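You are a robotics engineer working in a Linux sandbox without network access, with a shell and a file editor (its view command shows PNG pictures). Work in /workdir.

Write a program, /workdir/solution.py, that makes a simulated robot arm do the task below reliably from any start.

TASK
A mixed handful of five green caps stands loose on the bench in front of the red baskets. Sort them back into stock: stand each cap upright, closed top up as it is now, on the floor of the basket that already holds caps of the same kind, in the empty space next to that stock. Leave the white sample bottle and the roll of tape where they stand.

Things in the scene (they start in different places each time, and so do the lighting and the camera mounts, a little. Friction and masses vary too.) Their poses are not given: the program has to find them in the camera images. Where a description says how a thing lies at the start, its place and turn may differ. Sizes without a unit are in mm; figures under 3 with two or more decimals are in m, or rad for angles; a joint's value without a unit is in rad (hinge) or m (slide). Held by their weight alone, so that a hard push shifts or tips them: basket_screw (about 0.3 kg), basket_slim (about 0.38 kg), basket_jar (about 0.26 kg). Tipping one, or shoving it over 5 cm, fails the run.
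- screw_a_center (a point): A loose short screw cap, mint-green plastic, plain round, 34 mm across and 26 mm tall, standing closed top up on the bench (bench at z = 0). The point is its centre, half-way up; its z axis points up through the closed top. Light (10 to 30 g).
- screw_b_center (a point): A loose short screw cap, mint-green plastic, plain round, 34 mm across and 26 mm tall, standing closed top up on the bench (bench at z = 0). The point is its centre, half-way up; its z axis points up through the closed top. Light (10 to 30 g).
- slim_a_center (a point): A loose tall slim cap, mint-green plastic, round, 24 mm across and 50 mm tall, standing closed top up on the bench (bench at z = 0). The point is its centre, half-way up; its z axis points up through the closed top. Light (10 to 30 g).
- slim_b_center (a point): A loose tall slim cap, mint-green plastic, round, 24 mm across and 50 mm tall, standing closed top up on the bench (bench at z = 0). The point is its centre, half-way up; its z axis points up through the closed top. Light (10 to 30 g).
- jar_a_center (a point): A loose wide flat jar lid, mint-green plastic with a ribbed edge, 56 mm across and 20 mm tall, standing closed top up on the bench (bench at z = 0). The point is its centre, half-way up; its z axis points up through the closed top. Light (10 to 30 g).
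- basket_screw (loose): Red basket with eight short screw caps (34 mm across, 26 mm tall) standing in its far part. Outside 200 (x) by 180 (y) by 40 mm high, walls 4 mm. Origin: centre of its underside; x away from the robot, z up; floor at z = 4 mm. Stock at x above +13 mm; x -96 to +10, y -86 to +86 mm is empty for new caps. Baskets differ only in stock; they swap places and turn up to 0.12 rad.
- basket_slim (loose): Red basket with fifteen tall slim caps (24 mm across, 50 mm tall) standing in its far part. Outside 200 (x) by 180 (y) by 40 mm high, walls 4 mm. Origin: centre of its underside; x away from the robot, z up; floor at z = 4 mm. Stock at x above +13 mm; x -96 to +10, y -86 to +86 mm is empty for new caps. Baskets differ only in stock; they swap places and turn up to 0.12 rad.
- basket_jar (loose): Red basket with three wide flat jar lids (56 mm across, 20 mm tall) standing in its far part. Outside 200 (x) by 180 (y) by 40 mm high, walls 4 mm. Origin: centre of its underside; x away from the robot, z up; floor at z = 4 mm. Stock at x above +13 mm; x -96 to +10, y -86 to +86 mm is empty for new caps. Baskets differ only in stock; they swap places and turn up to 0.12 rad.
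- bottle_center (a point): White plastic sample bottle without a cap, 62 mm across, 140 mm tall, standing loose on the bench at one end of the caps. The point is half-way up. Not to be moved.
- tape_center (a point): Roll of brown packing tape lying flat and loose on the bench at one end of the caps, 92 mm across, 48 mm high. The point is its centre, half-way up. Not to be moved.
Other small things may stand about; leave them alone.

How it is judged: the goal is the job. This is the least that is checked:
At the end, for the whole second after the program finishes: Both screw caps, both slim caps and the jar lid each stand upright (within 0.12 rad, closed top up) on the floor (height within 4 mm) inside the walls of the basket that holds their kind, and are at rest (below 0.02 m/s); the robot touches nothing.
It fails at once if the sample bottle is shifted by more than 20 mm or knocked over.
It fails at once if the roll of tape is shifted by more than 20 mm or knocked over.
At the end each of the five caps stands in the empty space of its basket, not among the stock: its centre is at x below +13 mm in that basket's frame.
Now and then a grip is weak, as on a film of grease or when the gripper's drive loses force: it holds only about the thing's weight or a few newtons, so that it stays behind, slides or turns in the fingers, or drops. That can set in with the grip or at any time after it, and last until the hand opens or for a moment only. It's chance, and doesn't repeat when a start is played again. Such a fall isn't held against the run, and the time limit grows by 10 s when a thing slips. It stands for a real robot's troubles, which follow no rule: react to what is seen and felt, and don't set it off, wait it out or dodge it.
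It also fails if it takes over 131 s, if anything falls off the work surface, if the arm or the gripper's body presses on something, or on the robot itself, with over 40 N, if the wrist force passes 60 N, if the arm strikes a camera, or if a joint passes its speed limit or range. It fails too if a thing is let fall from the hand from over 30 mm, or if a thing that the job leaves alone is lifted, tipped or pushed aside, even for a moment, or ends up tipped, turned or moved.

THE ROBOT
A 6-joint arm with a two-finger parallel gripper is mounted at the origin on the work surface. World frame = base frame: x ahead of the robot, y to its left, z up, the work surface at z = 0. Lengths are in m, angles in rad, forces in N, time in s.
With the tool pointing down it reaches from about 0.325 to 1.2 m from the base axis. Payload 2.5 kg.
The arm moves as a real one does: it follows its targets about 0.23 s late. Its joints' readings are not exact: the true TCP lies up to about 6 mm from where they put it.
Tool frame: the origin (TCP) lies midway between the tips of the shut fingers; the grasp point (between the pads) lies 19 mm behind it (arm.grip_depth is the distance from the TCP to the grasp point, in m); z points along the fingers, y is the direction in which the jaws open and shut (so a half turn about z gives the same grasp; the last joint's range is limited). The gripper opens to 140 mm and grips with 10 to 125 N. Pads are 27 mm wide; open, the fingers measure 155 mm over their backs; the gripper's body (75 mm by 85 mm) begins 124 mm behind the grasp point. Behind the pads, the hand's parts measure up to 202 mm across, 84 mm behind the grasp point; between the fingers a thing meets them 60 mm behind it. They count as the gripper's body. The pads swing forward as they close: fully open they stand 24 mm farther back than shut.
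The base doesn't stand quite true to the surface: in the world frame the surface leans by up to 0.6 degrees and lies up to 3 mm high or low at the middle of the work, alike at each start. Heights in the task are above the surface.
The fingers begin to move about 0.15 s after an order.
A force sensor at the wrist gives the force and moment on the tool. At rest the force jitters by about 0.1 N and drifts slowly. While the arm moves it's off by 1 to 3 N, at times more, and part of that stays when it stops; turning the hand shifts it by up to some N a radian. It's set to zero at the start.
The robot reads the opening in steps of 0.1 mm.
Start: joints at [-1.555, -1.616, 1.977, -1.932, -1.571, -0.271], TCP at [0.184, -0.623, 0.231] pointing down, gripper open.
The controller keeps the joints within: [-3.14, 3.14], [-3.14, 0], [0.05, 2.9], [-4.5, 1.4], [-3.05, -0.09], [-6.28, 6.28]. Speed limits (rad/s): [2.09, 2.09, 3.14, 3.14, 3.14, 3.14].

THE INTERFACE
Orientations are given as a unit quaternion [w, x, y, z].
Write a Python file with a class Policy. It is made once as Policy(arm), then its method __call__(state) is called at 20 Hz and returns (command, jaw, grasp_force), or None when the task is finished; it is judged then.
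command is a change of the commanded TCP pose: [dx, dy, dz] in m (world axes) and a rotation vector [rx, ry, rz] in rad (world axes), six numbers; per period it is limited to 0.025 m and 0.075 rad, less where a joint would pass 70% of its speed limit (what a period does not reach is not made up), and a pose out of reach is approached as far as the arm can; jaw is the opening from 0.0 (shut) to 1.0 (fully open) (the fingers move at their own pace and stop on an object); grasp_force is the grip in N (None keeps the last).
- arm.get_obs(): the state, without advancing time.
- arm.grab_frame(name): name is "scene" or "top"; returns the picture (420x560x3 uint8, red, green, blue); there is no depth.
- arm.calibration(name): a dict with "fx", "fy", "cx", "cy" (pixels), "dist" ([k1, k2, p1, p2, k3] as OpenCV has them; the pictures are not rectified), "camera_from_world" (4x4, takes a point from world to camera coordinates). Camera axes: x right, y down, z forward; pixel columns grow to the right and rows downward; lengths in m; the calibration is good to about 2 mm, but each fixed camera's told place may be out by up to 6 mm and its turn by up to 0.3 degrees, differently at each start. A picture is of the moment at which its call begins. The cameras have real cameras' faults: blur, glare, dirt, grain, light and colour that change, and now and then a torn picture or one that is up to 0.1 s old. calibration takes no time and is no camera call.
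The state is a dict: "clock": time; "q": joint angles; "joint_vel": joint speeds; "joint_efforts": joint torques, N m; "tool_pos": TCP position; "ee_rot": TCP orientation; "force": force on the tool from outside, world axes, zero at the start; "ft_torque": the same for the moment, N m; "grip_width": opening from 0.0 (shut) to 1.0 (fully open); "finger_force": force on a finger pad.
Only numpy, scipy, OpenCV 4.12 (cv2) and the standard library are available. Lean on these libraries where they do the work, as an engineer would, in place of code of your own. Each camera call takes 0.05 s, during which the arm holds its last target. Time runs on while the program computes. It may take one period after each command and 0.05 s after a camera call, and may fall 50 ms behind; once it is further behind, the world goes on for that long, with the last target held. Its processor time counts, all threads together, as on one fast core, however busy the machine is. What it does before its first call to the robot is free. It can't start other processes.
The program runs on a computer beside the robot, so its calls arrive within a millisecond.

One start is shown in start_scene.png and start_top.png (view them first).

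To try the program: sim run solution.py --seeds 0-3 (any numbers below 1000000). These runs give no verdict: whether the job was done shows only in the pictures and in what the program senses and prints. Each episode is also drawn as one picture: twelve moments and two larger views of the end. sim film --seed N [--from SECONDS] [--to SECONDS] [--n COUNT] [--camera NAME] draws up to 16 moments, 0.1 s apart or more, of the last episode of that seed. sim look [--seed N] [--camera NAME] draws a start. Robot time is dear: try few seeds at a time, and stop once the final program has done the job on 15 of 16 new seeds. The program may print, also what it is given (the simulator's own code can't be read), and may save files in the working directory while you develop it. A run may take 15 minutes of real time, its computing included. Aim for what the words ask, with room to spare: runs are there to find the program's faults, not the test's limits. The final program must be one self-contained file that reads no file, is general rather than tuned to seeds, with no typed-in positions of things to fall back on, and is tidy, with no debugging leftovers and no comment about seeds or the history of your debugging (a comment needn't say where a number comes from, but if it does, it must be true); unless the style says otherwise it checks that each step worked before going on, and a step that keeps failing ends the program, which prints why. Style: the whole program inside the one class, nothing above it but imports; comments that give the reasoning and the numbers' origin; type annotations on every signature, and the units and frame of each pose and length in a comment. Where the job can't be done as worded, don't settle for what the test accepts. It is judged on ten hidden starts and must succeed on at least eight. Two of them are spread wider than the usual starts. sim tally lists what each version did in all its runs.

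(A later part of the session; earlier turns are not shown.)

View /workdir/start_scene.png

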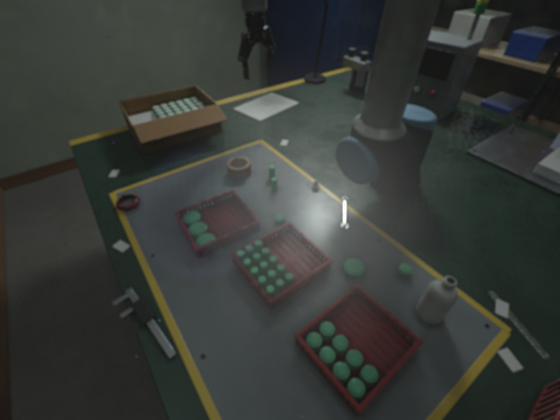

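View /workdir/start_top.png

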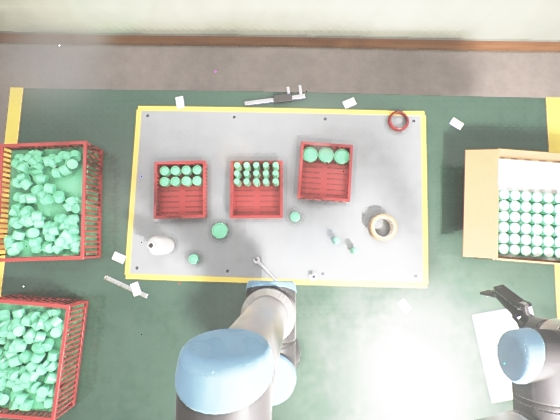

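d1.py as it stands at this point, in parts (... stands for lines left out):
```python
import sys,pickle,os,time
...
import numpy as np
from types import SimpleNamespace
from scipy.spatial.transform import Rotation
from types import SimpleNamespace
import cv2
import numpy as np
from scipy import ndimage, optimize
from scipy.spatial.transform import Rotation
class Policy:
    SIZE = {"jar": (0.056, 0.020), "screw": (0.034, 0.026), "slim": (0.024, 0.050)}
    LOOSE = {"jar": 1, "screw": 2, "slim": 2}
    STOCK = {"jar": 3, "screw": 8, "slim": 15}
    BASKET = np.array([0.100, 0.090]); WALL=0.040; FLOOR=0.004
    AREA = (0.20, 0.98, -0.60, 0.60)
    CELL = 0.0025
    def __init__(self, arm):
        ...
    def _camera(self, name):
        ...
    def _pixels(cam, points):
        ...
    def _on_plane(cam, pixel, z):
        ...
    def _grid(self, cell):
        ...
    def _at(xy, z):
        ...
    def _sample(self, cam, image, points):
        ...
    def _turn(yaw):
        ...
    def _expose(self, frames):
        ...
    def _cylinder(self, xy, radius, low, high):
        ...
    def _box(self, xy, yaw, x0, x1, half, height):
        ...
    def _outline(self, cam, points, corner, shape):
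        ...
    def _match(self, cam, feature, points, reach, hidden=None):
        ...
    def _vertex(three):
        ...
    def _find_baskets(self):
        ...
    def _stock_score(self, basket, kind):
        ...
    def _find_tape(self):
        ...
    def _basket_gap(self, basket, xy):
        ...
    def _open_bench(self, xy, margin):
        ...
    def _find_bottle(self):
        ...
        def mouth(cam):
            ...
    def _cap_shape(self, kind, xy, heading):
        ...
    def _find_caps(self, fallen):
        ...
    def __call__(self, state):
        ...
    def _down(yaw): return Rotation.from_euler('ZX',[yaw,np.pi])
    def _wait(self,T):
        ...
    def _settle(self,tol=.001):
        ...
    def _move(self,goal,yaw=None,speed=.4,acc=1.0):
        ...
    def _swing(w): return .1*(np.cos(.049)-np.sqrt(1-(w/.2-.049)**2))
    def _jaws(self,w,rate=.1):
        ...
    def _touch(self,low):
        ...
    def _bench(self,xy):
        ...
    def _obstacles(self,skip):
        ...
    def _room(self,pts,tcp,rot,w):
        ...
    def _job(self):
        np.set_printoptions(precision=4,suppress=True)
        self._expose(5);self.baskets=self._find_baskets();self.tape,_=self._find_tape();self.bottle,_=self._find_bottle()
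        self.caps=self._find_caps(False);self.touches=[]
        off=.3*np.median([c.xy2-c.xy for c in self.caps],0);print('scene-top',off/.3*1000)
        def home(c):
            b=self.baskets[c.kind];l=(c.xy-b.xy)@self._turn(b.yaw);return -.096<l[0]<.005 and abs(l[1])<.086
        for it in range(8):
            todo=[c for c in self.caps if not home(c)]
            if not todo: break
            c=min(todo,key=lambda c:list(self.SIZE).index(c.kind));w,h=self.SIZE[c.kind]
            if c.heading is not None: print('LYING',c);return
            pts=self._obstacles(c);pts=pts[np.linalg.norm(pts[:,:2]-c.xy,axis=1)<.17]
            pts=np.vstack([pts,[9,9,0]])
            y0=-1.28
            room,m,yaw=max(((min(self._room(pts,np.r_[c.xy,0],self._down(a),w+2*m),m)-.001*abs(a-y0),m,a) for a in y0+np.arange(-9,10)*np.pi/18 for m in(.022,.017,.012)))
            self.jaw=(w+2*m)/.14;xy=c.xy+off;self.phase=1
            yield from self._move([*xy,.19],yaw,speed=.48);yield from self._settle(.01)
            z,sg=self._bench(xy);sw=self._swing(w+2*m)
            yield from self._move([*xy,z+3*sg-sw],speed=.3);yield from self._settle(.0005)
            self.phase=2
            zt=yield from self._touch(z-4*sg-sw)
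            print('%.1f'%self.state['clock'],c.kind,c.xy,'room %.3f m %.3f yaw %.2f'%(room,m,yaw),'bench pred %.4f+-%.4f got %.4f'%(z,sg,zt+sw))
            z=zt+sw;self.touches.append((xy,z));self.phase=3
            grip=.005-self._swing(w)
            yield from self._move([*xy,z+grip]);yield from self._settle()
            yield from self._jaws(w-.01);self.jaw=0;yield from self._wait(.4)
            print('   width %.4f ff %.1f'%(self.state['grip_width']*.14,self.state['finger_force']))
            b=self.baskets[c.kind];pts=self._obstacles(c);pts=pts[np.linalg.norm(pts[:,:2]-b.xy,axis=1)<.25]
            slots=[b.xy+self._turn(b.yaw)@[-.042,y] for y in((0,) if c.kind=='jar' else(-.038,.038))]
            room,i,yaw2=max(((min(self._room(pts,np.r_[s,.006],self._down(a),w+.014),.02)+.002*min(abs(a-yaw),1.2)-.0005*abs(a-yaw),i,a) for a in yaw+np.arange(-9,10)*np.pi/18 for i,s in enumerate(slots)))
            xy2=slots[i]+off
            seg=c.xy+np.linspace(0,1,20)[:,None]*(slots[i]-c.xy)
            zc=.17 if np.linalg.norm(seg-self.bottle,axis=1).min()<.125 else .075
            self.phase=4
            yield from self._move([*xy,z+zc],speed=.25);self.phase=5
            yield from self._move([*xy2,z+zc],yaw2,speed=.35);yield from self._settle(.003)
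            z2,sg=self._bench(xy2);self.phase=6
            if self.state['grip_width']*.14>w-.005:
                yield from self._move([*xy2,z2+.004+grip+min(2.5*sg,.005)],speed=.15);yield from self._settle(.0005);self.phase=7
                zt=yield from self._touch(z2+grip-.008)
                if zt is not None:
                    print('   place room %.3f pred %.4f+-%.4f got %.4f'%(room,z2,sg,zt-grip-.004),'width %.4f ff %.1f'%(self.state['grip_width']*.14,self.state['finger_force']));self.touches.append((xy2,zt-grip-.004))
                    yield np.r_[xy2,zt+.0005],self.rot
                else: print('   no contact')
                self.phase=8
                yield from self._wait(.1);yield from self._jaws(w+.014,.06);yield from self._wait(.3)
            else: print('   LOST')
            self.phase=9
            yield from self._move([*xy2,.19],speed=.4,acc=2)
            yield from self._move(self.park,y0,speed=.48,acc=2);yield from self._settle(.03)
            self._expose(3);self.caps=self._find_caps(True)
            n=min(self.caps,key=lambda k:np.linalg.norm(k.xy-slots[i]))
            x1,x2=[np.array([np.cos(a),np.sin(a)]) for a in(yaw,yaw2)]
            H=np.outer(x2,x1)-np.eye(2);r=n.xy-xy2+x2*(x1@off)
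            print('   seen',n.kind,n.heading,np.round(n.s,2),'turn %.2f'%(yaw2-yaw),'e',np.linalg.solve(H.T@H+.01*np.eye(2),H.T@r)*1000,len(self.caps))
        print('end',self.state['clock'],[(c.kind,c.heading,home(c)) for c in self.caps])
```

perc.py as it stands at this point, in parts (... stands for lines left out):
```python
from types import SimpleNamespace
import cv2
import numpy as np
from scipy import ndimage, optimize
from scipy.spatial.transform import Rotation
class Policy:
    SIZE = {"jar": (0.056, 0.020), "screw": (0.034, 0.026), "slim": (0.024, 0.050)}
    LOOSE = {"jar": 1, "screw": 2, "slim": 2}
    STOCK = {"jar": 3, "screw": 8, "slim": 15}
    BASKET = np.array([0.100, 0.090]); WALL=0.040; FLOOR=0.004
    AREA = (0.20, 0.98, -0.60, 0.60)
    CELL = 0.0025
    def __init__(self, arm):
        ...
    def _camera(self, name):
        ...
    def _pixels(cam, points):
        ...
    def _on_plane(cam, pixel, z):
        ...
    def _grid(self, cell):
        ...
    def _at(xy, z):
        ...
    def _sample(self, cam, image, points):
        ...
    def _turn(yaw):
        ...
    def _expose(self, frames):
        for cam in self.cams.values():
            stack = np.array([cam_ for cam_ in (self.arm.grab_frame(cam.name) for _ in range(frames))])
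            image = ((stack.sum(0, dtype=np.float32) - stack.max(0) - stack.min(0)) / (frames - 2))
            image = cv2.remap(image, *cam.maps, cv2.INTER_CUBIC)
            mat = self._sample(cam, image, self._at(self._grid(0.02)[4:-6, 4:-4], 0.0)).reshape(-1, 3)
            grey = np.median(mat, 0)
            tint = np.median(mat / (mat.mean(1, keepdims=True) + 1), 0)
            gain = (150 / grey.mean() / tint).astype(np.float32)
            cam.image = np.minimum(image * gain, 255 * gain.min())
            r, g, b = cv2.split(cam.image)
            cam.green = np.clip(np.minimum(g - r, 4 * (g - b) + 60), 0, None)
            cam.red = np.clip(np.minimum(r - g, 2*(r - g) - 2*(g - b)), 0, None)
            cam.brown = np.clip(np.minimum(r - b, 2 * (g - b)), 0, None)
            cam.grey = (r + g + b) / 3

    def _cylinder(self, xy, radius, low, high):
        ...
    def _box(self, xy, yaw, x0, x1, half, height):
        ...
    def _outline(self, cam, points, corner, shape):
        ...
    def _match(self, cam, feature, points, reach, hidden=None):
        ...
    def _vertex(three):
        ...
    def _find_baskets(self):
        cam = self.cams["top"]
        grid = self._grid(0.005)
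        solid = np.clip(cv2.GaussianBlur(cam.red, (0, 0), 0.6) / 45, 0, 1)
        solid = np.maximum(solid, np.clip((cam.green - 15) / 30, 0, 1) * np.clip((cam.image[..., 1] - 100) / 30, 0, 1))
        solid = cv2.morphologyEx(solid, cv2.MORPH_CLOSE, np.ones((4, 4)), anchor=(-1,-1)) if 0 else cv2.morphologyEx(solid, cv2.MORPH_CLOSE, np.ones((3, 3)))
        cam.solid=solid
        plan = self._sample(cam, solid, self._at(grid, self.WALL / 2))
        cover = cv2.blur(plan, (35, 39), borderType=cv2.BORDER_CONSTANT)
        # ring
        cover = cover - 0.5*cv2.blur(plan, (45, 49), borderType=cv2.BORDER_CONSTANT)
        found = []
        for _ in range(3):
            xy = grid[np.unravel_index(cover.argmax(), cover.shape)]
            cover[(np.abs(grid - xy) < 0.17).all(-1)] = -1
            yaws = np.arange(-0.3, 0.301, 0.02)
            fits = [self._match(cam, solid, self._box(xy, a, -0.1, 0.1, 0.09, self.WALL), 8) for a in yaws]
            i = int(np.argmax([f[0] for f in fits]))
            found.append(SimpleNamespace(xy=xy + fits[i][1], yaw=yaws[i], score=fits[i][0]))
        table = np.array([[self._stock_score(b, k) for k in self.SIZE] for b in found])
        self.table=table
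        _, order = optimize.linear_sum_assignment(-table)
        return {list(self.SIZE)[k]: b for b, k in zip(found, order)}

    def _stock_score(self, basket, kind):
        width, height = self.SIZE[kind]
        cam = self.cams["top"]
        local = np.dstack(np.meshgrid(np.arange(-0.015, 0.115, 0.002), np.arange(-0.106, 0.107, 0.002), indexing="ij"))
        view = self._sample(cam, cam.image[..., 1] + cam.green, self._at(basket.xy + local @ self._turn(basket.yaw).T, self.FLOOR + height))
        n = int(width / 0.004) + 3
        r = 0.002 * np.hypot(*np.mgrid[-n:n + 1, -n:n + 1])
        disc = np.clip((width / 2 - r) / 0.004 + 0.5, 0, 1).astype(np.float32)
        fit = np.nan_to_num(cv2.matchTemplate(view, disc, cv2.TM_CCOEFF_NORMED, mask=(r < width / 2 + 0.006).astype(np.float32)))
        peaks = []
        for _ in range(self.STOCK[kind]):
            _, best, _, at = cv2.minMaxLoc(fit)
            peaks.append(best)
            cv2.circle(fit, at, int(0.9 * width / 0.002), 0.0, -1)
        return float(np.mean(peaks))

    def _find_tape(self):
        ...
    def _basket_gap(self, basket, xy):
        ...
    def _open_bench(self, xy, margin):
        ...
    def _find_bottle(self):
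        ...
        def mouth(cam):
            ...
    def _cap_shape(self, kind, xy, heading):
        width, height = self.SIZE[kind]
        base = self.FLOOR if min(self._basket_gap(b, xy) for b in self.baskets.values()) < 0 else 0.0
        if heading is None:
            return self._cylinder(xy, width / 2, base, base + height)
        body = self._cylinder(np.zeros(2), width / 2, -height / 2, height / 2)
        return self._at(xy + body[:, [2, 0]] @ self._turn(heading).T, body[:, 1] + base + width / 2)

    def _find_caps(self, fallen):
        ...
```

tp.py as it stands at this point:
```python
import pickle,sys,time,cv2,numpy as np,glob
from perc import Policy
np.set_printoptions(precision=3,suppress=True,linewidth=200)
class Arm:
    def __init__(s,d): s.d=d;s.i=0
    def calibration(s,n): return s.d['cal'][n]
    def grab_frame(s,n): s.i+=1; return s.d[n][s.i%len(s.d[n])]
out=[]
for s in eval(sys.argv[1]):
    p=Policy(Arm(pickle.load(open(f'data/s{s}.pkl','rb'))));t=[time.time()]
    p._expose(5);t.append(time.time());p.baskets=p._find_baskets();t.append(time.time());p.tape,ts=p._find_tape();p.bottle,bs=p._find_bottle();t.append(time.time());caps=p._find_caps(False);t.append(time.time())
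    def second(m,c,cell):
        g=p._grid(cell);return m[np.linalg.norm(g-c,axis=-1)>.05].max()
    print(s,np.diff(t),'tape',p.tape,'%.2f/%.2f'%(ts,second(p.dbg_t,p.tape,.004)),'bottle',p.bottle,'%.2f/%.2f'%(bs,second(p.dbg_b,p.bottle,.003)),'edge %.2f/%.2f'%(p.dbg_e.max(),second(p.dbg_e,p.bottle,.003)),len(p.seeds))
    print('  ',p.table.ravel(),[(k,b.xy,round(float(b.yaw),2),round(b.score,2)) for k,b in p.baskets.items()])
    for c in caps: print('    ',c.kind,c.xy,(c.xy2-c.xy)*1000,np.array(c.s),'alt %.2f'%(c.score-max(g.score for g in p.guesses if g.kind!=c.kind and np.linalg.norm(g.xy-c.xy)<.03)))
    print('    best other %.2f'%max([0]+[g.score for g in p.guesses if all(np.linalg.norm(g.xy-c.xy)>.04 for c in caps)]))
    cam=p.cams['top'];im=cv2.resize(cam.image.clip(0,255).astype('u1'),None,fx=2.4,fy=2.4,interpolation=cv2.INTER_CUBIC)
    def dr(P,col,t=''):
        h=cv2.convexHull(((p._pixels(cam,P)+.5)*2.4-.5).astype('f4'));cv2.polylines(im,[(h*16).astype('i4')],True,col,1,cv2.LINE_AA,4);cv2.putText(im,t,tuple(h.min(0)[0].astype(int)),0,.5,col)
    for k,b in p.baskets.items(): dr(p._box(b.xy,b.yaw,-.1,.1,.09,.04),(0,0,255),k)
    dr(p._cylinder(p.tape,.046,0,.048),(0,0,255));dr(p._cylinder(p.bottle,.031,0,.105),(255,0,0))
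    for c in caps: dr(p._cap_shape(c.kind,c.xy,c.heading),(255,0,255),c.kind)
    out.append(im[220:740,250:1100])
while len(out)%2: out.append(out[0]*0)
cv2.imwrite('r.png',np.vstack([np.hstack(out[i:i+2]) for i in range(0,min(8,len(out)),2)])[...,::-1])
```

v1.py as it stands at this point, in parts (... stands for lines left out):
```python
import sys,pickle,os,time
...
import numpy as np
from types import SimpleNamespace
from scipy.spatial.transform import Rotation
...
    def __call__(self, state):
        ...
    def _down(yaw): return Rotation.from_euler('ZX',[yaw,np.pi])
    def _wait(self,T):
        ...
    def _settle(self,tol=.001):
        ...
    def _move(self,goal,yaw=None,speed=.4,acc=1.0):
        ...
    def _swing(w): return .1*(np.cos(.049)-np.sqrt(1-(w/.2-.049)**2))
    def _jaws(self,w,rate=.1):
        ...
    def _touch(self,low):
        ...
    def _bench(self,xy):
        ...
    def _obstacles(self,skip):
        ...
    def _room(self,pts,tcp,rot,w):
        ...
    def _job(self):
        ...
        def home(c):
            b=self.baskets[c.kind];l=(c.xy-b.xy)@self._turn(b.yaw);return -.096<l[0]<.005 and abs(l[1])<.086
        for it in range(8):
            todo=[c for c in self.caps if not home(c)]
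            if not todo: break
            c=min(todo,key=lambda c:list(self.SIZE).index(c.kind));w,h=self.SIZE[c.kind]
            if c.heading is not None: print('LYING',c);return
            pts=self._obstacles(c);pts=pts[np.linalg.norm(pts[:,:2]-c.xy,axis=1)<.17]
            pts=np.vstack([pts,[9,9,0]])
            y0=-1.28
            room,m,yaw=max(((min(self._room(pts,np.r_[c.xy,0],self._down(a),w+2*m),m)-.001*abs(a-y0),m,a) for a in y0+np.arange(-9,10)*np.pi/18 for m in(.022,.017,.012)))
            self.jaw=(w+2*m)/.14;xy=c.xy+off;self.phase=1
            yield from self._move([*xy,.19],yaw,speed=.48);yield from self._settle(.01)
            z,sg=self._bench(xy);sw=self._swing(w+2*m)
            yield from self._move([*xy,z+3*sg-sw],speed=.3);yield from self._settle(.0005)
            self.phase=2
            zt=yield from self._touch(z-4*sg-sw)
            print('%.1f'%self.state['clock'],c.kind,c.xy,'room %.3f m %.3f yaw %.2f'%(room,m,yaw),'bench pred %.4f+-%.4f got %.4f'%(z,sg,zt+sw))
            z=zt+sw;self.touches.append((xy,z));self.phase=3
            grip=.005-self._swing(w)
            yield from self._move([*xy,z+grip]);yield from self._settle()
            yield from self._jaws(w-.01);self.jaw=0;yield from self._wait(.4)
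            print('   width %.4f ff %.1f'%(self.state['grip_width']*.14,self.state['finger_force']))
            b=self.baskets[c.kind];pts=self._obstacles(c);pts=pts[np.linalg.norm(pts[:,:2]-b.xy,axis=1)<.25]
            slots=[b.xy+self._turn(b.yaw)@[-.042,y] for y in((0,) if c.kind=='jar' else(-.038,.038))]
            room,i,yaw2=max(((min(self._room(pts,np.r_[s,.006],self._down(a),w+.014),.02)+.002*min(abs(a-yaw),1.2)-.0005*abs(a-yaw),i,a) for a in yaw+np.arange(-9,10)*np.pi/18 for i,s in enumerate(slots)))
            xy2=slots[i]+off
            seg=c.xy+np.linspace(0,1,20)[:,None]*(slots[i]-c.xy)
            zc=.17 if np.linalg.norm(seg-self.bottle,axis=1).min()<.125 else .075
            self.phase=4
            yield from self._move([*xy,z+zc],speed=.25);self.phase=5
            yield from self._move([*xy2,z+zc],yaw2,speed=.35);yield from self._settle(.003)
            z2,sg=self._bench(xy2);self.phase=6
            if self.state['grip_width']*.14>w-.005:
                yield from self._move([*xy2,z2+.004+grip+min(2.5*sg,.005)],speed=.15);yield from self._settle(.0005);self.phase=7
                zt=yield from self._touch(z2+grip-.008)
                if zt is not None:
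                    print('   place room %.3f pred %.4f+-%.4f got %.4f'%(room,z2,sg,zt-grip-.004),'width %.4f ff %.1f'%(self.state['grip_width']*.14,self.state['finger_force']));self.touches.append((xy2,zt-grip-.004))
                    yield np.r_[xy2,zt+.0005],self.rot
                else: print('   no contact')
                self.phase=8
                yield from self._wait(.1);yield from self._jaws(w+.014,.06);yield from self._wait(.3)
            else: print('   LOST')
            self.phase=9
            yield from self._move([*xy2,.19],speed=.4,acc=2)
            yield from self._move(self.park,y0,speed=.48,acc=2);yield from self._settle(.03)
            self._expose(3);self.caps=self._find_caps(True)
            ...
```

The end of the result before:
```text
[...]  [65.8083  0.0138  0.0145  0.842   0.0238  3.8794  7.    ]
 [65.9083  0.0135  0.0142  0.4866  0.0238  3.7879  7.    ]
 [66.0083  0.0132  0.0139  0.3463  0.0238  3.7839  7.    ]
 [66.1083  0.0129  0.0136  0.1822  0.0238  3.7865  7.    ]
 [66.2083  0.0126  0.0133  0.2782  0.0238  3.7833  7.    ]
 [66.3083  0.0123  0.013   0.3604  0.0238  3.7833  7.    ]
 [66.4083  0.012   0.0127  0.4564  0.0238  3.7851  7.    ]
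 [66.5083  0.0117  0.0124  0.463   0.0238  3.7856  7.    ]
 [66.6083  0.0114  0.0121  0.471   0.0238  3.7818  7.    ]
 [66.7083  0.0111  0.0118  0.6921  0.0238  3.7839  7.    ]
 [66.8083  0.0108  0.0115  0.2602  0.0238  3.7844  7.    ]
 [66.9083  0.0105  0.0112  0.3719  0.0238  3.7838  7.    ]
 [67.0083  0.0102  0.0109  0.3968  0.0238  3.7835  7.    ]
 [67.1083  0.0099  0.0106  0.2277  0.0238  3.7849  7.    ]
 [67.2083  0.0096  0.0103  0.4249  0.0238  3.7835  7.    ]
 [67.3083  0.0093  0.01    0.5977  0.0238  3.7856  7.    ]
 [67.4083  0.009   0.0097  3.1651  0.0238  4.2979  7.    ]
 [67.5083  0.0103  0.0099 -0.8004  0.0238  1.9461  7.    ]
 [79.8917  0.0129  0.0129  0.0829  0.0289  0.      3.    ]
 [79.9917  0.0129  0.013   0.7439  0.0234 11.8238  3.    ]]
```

```bash
cd /workdir; rm data/log_*; python3 - <<'E'
s=open('d1.py').read()
i=s.index("        def home(c):")
s=s[:i]+'''
        def snap(tag):
            d={'st':self.state,'cal':{n:self.arm.calibration(n) for n in('scene','top')}}
            for n in('scene','top'): d[n]=[self.arm.grab_frame(n) for _ in range(5)]
            pickle.dump(d,open('/workdir/data/s%s.pkl'%tag,'wb'))
        def go(p,r,T):
            a,r0=self.pos.copy(),self.rot;d=(r*r0.inv()).as_rotvec();n=int(T*20)
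            for i in range(1,n+1):
                u=i/n;u=u*u*(3-2*u);yield a+(np.array(p)-a)*u,Rotation.from_rotvec(d*u)*r0
            yield from self._settle()
        z=.0066
        for k,(kind,pos,yaw,dest) in enumerate((('slim',(.512,-.173),-1.28,(.40,-.25)),('screw',(.459,.02),-1.28,(.40,.05)),('slim',(.493,-.108),-2.2,(.38,-.10)))):
            c=min(self.caps,key=lambda c:np.linalg.norm(c.xy-pos));w,h=self.SIZE[kind];xy=c.xy+off
            self.jaw=(w+.04)/.14
            yield from self._move([*xy,.19],yaw)
            sg=1 if k!=2 else -1
            r1=self._down(yaw)*Rotation.from_euler('y',sg*np.pi/4);r2=self._down(yaw)*Rotation.from_euler('y',-sg*np.pi/4)
            cz=z+max(h/2,.017)
            t1=np.r_[xy,cz]+r1.apply([0,0,.006])
            yield from go(t1+[0,0,.1],r1,1.5);yield from go(t1,r1,1.2)
            yield from self._jaws(w-.01);self.jaw=0;yield from self._wait(.4);print(self.state['grip_width']*.14,self.state['finger_force'],self.state['q'])
            yield from go(t1+[0,0,.1],r1,1)
            yield from go([*dest,.12],r2,2.4);print(self.state['q'])
            if k<2:
                for j,a in enumerate((0.86,0.86-np.pi)):
                    rr=Rotation.from_euler('z',a-yaw)*r2
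                    if j==0: continue
                    yield from go([.55,.1,.25],rr,2);snap('h%d%d'%(k,j));print(self.state['q'])
                yield from go([*dest,.12],r2,2)
            t2=np.r_[dest,z+max(w/2+.002,.017)]+r2.apply([0,0,.006])
            yield from go(t2,r2,1.5);yield from self._jaws(w+.03);yield from self._wait(.3)
            yield from go([*dest,.19],self._down(yaw),1.5)
        yield from self._move(self.park,-1.28);yield from self._settle();snap('l0')
'''
open('exp2.py','w').write(s)
E
sim run exp2.py --seeds 7
```

```text
seed 7: stopped at 17.77 s: the arm or the gripper's body pressed on something with over 40 N (gripper body/arm wrist3 on bottle_c1) (17.77 s, 0.28 s of it while the program computed)
  peaks (forces smoothed over 0.04 s; joint_speed as a share of its limit): {'wrist_N': 41.08, 'joint_speed': 0.39}
  printed:
    scene-top [-9.9508  0.4808]
    0.023975 0.776564497500658 [-0.251  -1.3324  2.6275 -3.3419 -2.2216  0.8657]
    [-1.0619 -1.4024  2.0077 -1.4141 -1.4192  0.1574]
    [-0.6962 -2.0704  2.4583 -1.9712 -0.7857  1.5884]
seed 7 drawn, picture: /workdir/pics/film_15_7.png
1 run
```

```bash
cd /workdir; cat > z.py <<'E'
import pickle,cv2,numpy as np,sys
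exec(open('v2.py').read().split('X,Y=')[0])
R=[]
for a in sys.argv[1:]:
    t,*p=a.split(',');d=pickle.load(open(f'data/s{t}.pkl','rb'));P=np.array(p,float) if p else d['st']['tool_pos'];r=[]
    for n in('top','scene'):
        im=np.mean(d[n],0).astype('u1');u=proj(d['cal'][n],P[None])[0]
        r.append(cv2.resize(cv2.getRectSubPix(im,(50,50),(round(float(u[0]))+.5,round(float(u[1]))+.5)),None,fx=8,fy=8,interpolation=cv2.INTER_CUBIC))
    R.append(np.vstack(r))
cv2.imwrite('r.png',np.hstack(R)[...,::-1])
E
python3 z.py h01
```

View /workdir/r.png

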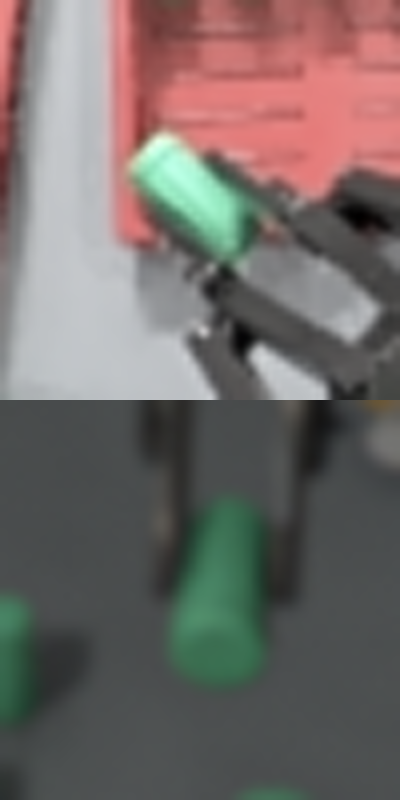

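```bash
cd /workdir; python3 - <<'E'
s=open('exp2.py').read()
s=s.replace("(('slim',(.512,-.173),-1.28,(.40,-.25)),('screw',(.459,.02),-1.28,(.40,.05)),('slim',(.493,-.108),-2.2,(.38,-.10)))","(('slim',(.512,-.173),-1.28,(.39,.11)),('screw',(.459,.02),-1.28,(.44,-.02)))")
a=s.index("            if k<2:");b=s.index("            t2=np.r_")
s=s[:a]+'''            if k<2:
                rr=Rotation.from_euler('z',.96-np.pi-yaw)*r2
                yield from go([.55,.1,.3],rr,2);yield from go([.70,.28,.54],rr,2);snap('h%d0'%k);print(self.state['q'])
                yield from go([.66,.22,.42],Rotation.from_euler('z',.96-np.pi-yaw)*r1*Rotation.from_euler('y',-np.pi/4),2.5);snap('h%d1'%k);print(self.state['q'])
                yield from go([.55,.1,.3],rr,2)
                yield from go([*dest,.12],r2,2)
'''+s[b:]
s=s.replace("yield from self._jaws(w-.01);self.jaw=0;yield from self._wait(.4);","yield from self._jaws(w-.01);self.jaw=0;yield from self._wait(.8);")
open('exp2.py','w').write(s)
E
sim run exp2.py --seeds 7; python3 z.py h00 h01 h10 h11; cp r.png r1.png; python3 z.py l0,.39,.11,.01 l0,.44,-.02,.01 l0,.493,-.108,.02 l0,.546,-.067,.02
```

View /workdir/r1.png

View /workdir/r.png

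```text
seed 7: ran (60.48 s, 0.28 s of it while the program computed)
  peaks (forces smoothed over 0.04 s; joint_speed as a share of its limit): {'wrist_N': 1.64, 'joint_speed': 0.36}
  printed:
    scene-top [-9.9508  0.4808]
    0.023153 12.725459039211273 [-0.251  -1.3324  2.6274 -3.342  -2.2217  0.8656]
    [-0.6505 -1.7474  2.3709 -1.5194 -1.144   0.4776]
    [-0.1897 -1.8201  1.8658 -2.0045 -0.8693  2.1353]
    [ 0.0673 -1.6008  1.6236 -1.5968 -1.5664  2.249 ]
    0.03288 12.913793921470642 [ 0.2101 -1.4356  2.5969 -2.8127 -2.3531  1.4569]
    [-0.7713 -1.5904  2.2167 -1.5139 -1.2338  0.3875]
    [-0.1897 -1.8201  1.8658 -2.0045 -0.8692  2.1353]
    [ 0.0673 -1.6008  1.6236 -1.5968 -1.5665  2.249 ]
seed 7 drawn, picture: /workdir/pics/film_16_7.png
1 run
```

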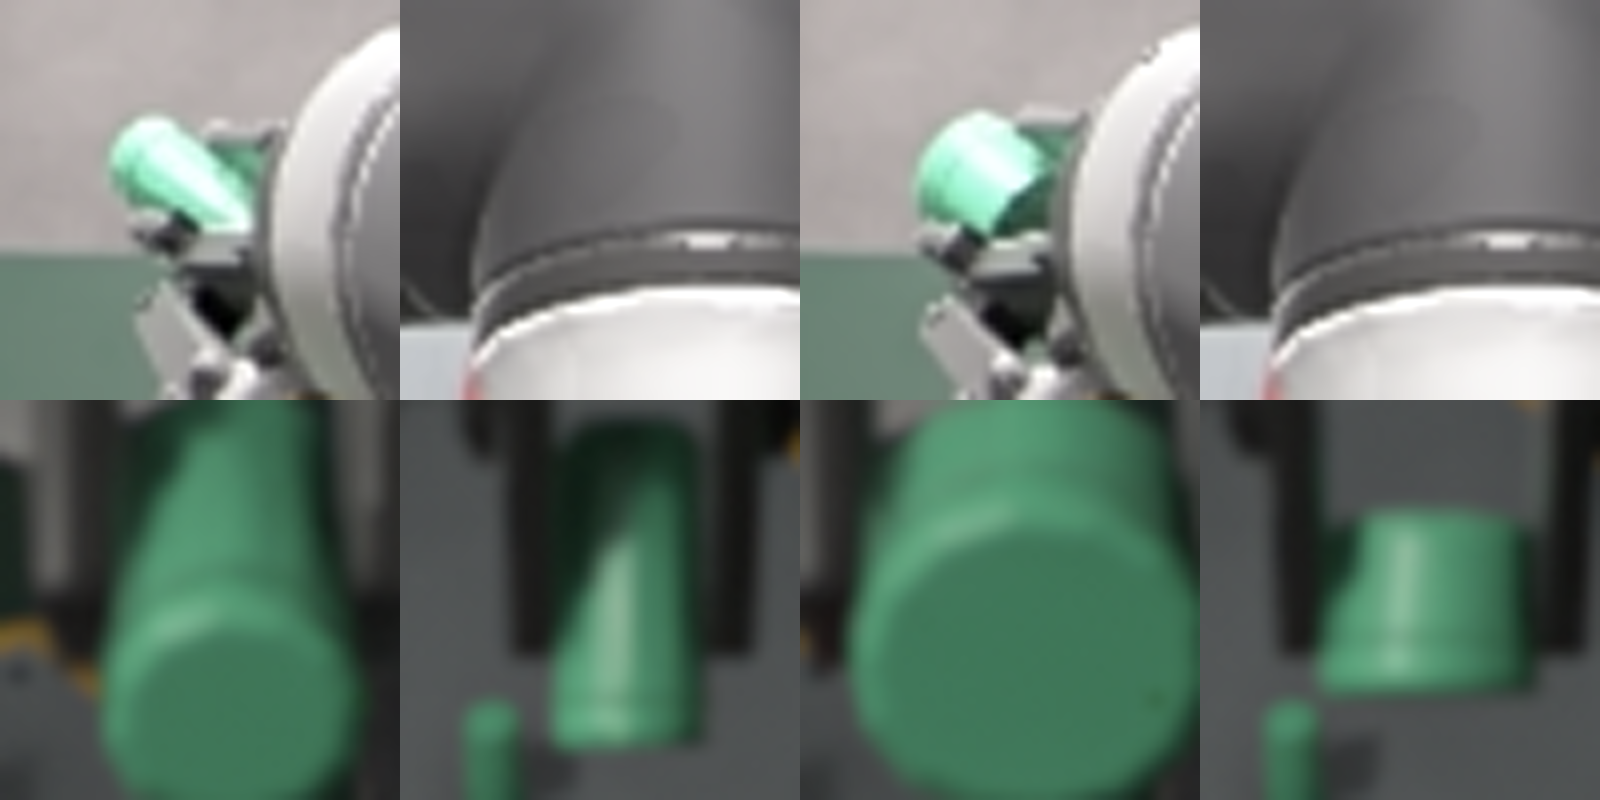

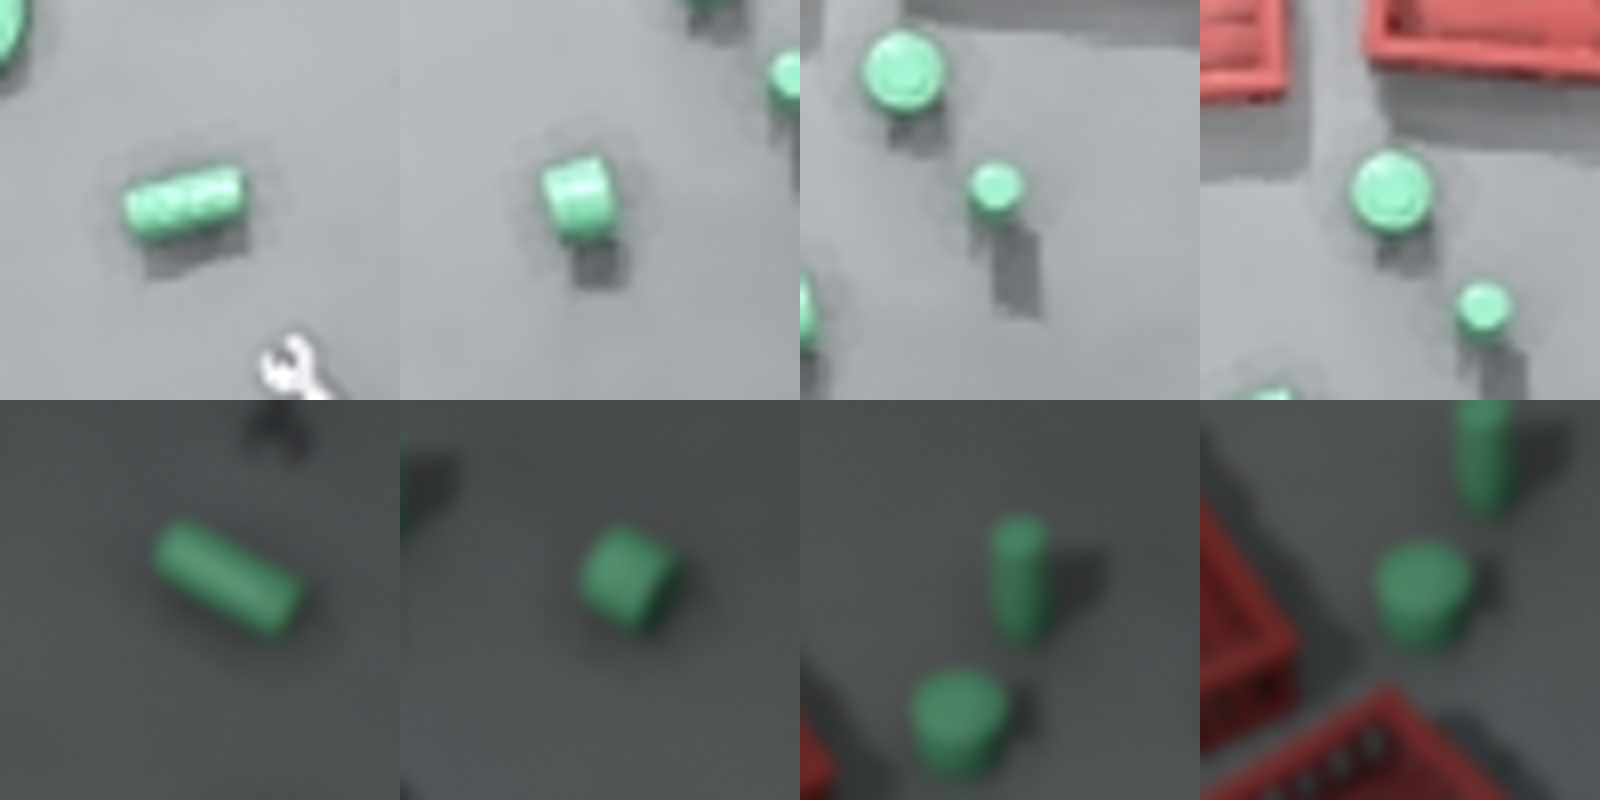

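```bash
cd /workdir; python3 - <<'E'
s=open('perc.py').read()
a=s.index("            cam.green = ");b=s.index("            cam.red =")
s=s[:a]+'''            mint = np.clip(np.minimum(g - r, 4 * (g - b) + 60), 0, None)
            cam.green = np.maximum(mint, np.minimum(1.5 * (g - b), cv2.dilate(mint, np.ones((3, 3)))))
'''+s[b:]
a=s.index("        solid = np.clip(cv2.Gau");b=s.index("        cam.solid=solid")
s=s[:a]+'''        red = np.clip((cam.red - 10) / 45, 0, 1)
        solid = np.maximum(red, np.clip((cam.green - 15) / 30, 0, 1) * cv2.dilate(red, np.ones((5, 5))))
'''+s[b:]
s=s.replace('''            yaws = np.arange(-0.3, 0.301, 0.02)
            fits = [self._match(cam, solid, self._box(xy, a, -0.1, 0.1, 0.09, self.WALL), 8) for a in yaws]
            i = int(np.argmax([f[0] for f in fits]))
            found.append(SimpleNamespace(xy=xy + fits[i][1], yaw=yaws[i], score=fits[i][0]))
''','''            yaw, filled = 0.0, solid
            for step in (0.04, 0.012):
                yaws = yaw + step * np.arange(-7, 8)
                fits = [self._match(cam, filled, self._box(xy, a, -0.1, 0.1, 0.09, self.WALL), 8) for a in yaws]
                i = int(np.argmax([f[0] for f in fits]))
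                xy, yaw = xy + fits[i][1], yaws[i]
                filled = np.maximum(solid, self._outline(cam, self._box(xy, yaw, -0.09, 0.09, 0.08, self.WALL), np.zeros(2), solid.shape))
            found.append(SimpleNamespace(xy=xy, yaw=yaw, score=fits[i][0]))
''')
s=s.replace("plan = self._sample(cam, solid, self._at(grid, self.WALL / 2))","plan = self._sample(cam, cv2.morphologyEx(solid, cv2.MORPH_CLOSE, np.ones((3, 3))), self._at(grid, self.WALL / 2))\n        plan = np.maximum(plan, self._sample(cam, np.clip((cam.green-50)/30,0,1), self._at(grid, self.WALL / 2)))")
s=s.replace("""        width, height = self.SIZE[kind]
        base =""","""        width, height = self.SIZE[kind]
        width -= 0.0015
        base =""")
open('perc.py','w').write(s)
t=open('tp.py').read()
t=t.replace("_find_caps(False)","_find_caps(True)").replace("print('    ',c.kind,c.xy,","print('    ',c.kind,c.heading,'stand-lie',[np.array(max((g for g in p.guesses if g.kind==c.kind and (g.heading is None)==u and np.linalg.norm(g.xy-c.xy)<.03),key=lambda g:g.score).s) for u in(True,False)],c.xy,")
open('tp.py','w').write(t)
E
python3 tp.py "[0,1,2,3,4,5,6,'l0']"
```

View /workdir/r.png

```text
0 [0.025 0.095 0.151 0.574] tape [ 0.432 -0.352] 0.93/0.38 bottle [0.461 0.444] 2.00/1.06 edge 1.32/1.06 17
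   [0.862 0.312 0.346 0.345 0.907 0.484 0.253 0.597 0.763] [('jar', array([ 0.619, -0.303]), -0.12, 0.98), ('screw', array([0.692, 0.199]), -0.12, 0.98), ('slim', array([ 0.722, -0.033]), 0.07, 0.93)]
     jar None stand-lie [array([0.982, 0.975]), array([0.738, 0.951])] [ 0.57  -0.129] [-13.751  -7.102] [0.982 0.975] alt 0.28
     screw None stand-lie [array([0.986, 0.966]), array([0.973, 0.965])] [ 0.549 -0.023] [-14.058  -6.575] [0.986 0.966] alt 0.11
     screw None stand-lie [array([0.983, 0.961]), array([0.967, 0.969])] [ 0.321 -0.319] [-14.711  -9.611] [0.983 0.961] alt 0.10
     slim None stand-lie [array([0.968, 0.962]), array([0.756, 0.899])] [0.442 0.21 ] [-15.633  -7.142] [0.968 0.962] alt 0.07
     slim None stand-lie [array([0.935, 0.918]), array([0.795, 0.675])] [0.484 0.373] [-14.962  -7.882] [0.935 0.918] alt 0.04
    best other 0.62
1 [0.017 0.092 0.138 0.568] tape [ 0.368 -0.384] 0.88/0.35 bottle [0.488 0.399] 1.73/1.08 edge 1.20/1.08 17
   [0.847 0.327 0.36  0.314 0.846 0.43  0.298 0.589 0.711] [('jar', array([ 0.609, -0.336]), 0.0, 1.0), ('screw', array([ 0.675, -0.076]), 0.11, 0.97), ('slim', array([0.607, 0.184]), -0.21, 0.84)]
     jar None stand-lie [array([0.986, 0.954]), array([0.765, 0.909])] [ 0.493 -0.181] [  5.342 -12.243] [0.986 0.954] alt 0.24
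     screw None stand-lie [array([0.986, 0.945]), array([0.972, 0.948])] [ 0.454 -0.312] [  5.726 -11.029] [0.986 0.945] alt 0.11
     screw None stand-lie [array([0.926, 0.953]), array([0.916, 0.961])] [0.564 0.34 ] [  3.039 -12.703] [0.926 0.953] alt 0.09
     slim None stand-lie [array([0.931, 0.907]), array([0.778, 0.889])] [0.471 0.116] [ 4.478 -9.258] [0.931 0.907] alt 0.04
     slim None stand-lie [array([0.919, 0.926]), array([0.77 , 0.874])] [0.502 0.028] [ 5.748 -9.018] [0.919 0.926] alt 0.02
    best other 0.67
2 [0.017 0.09  0.132 0.526] tape [0.412 0.356] 1.10/0.39 bottle [ 0.284 -0.285] 2.13/1.02 edge 1.56/1.02 16
   [0.871 0.351 0.366 0.322 0.919 0.519 0.24  0.605 0.841] [('jar', array([0.659, 0.198]), -0.08, 0.97), ('screw', array([ 0.647, -0.318]), -0.1, 0.94), ('slim', array([ 0.69 , -0.103]), -0.07, 0.91)]
     jar None stand-lie [array([0.99 , 0.986]), array([0.808, 0.938])] [ 0.42  -0.245] [-6.876  9.695] [0.99  0.986] alt 0.24
     screw None stand-lie [array([0.989, 0.971]), array([0.975, 0.978])] [0.46  0.088] [-9.54   4.479] [0.989 0.971] alt 0.10
     screw None stand-lie [array([0.978, 0.975]), array([0.969, 0.978])] [0.579 0.042] [-10.122   5.051] [0.978 0.975] alt 0.09
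     slim None stand-lie [array([0.977, 0.97 ]), array([0.759, 0.964])] [ 0.361 -0.351] [-4.854 11.37 ] [0.977 0.97 ] alt 0.09
     slim None stand-lie [array([0.941, 0.929]), array([0.665, 0.911])] [0.287 0.322] [-10.907   0.178] [0.941 0.929] alt 0.08
    best other 0.58
3 [0.016 0.093 0.138 0.414] tape [ 0.376 -0.38 ] 1.00/0.37 bottle [0.419 0.39 ] 2.30/1.08 edge 1.60/1.08 13
   [0.873 0.364 0.361 0.292 0.936 0.448 0.318 0.484 0.861] [('jar', array([ 0.692, -0.151]), -0.02, 0.94), ('screw', array([0.7  , 0.062]), -0.02, 0.94), ('slim', array([0.578, 0.333]), -0.1, 0.94)]
     jar None stand-lie [array([0.979, 0.987]), array([0.82 , 0.956])] [ 0.454 -0.314] [-1.539  3.181] [0.979 0.987] alt 0.27
     slim None stand-lie [array([0.979, 0.983]), array([0.7  , 0.985])] [ 0.455 -0.132] [-0.905  4.371] [0.979 0.983] alt 0.10
     screw 0.5235987755982988 stand-lie [array([0.978, 0.971]), array([0.978, 0.979])] [0.439 0.216] [0.301 3.694] [0.978 0.979] alt 0.10
     screw None stand-lie [array([0.972, 0.989]), array([0.972, 0.98 ])] [ 0.513 -0.002] [-1.707  3.391] [0.972 0.989] alt 0.10
     slim None stand-lie [array([0.967, 0.983]), array([0.715, 0.955])] [0.411 0.107] [-2.276  1.571] [0.967 0.983] alt 0.09
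    best other 0.66
4 [0.021 0.09  0.132 0.498] tape [0.472 0.348] 1.12/0.34 bottle [ 0.401 -0.375] 2.29/1.29 edge 1.62/1.29 16
   [0.873 0.306 0.368 0.324 0.918 0.519 0.356 0.634 0.818] [('jar', array([0.639, 0.133]), -0.02, 0.98), ('screw', array([ 0.58 , -0.322]), -0.11, 0.99), ('slim', array([ 0.677, -0.086]), -0.1, 0.95)]
     jar None stand-lie [array([0.993, 0.964]), array([0.804, 0.973])] [0.412 0.168] [-12.514 -11.423] [0.993 0.964] alt 0.25
     screw 2.8797932657906435 stand-lie [array([0.969, 0.939]), array([0.962, 0.954])] [ 0.49  -0.153] [ -7.274 -12.289] [0.962 0.954] alt 0.12
     screw None stand-lie [array([0.97 , 0.874]), array([0.954, 0.878])] [0.37  0.267] [-10.994  -9.462] [0.97  0.874] alt 0.09
     slim None stand-lie [array([0.98 , 0.826]), array([0.702, 0.702])] [0.513 0.007] [ -8.643 -10.329] [0.98  0.826] alt 0.14
     slim None stand-lie [array([0.981, 0.818]), array([0.686, 0.813])] [ 0.517 -0.047] [ -6.407 -11.977] [0.981 0.818] alt 0.10
    best other 0.60
5 [0.016 0.093 0.132 0.437] tape [0.42  0.456] 0.81/0.32 bottle [ 0.323 -0.27 ] 2.40/1.23 edge 1.70/1.23 14
   [0.263 0.361 0.342 0.312 0.563 0.737 0.343 0.846 0.411] [('jar', array([ 0.617, -0.05 ]), -0.16, 0.85), ('slim', array([ 0.613, -0.331]), -0.11, 0.96), ('screw', array([0.584, 0.33 ]), -0.06, 0.99)]
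     slim None stand-lie [array([0.971, 0.974]), array([0.772, 0.965])] [ 0.369 -0.323] [ -1.134 -14.09 ] [0.971 0.974] alt 0.06
     screw None stand-lie [array([0.938, 0.971]), array([0.927, 0.968])] [ 0.466 -0.223] [ -1.224 -10.026] [0.938 0.971] alt 0.13
     screw 1.832595714594046 stand-lie [array([0.912, 0.961]), array([0.922, 0.962])] [0.515 0.029] [-2.193 -2.539] [0.922 0.962] alt 0.11
     slim None stand-lie [array([0.894, 0.967]), array([0.745, 0.946])] [0.416 0.072] [-3.77  -4.604] [0.894 0.967] alt 0.03
     jar None stand-lie [array([0.723, 0.716]), array([0.726, 0.705])] [ 0.737 -0.119] [-3.719 -8.76 ] [0.723 0.716] alt 0.04
    best other 0.70
6 [0.017 0.106 0.136 0.53 ] tape [ 0.448 -0.424] 0.86/0.36 bottle [0.29  0.387] 2.13/1.49 edge 1.48/1.32 16
   [0.88  0.313 0.384 0.338 0.896 0.482 0.287 0.629 0.829] [('jar', array([0.661, 0.041]), 0.1, 0.96), ('screw', array([0.622, 0.31 ]), -0.03, 0.98), ('slim', array([ 0.608, -0.196]), -0.04, 0.94)]
     jar None stand-lie [array([0.986, 0.964]), array([0.775, 0.972])] [0.444 0.038] [ 0.88  -3.625] [0.986 0.964] alt 0.22
     screw None stand-lie [array([0.971, 0.956]), array([0.959, 0.966])] [ 0.453 -0.204] [ 0.394 -3.565] [0.971 0.956] alt 0.15
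     screw None stand-lie [array([0.972, 0.934]), array([0.959, 0.939])] [0.422 0.192] [-0.342 -4.127] [0.972 0.934] alt 0.09
     slim None stand-lie [array([0.962, 0.951]), array([0.709, 0.947])] [ 0.39  -0.174] [ 0.991 -2.907] [0.962 0.951] alt 0.09
     slim None stand-lie [array([0.975, 0.904]), array([0.788, 0.847])] [0.502 0.156] [ 1.768 -2.449] [0.975 0.904] alt 0.05
    best other 0.53
l0 [0.013 0.089 0.136 0.469] tape [0.436 0.38 ] 1.10/0.34 bottle [ 0.449 -0.366] 2.17/0.93 edge 1.51/0.93 15
   [0.882 0.334 0.356 0.318 0.93  0.501 0.268 0.557 0.862] [('jar', array([ 0.704, -0.15 ]), -0.05, 0.96), ('screw', array([0.64 , 0.315]), -0.07, 0.99), ('slim', array([0.681, 0.081]), 0.08, 0.92)]
     jar None stand-lie [array([0.983, 0.984]), array([0.812, 0.968])] [0.469 0.218] [-9.859  0.557] [0.983 0.984] alt 0.28
     slim 1.832595714594046 stand-lie [array([0.754, 0.435]), array([0.975, 0.989])] [0.387 0.113] [-11.281  -0.677] [0.975 0.989] alt 0.10
     screw None stand-lie [array([0.978, 0.932]), array([0.962, 0.942])] [ 0.546 -0.067] [-9.235  1.065] [0.978 0.932] alt 0.09
     slim None stand-lie [array([0.973, 0.914]), array([0.676, 0.954])] [ 0.493 -0.108] [-12.053  -2.304] [0.973 0.914] alt 0.09
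     screw 1.832595714594046 stand-lie [array([0.941, 0.932]), array([0.95 , 0.951])] [ 0.438 -0.015] [-11.729  -1.823] [0.95  0.951] alt 0.13
    best other 0.62
```

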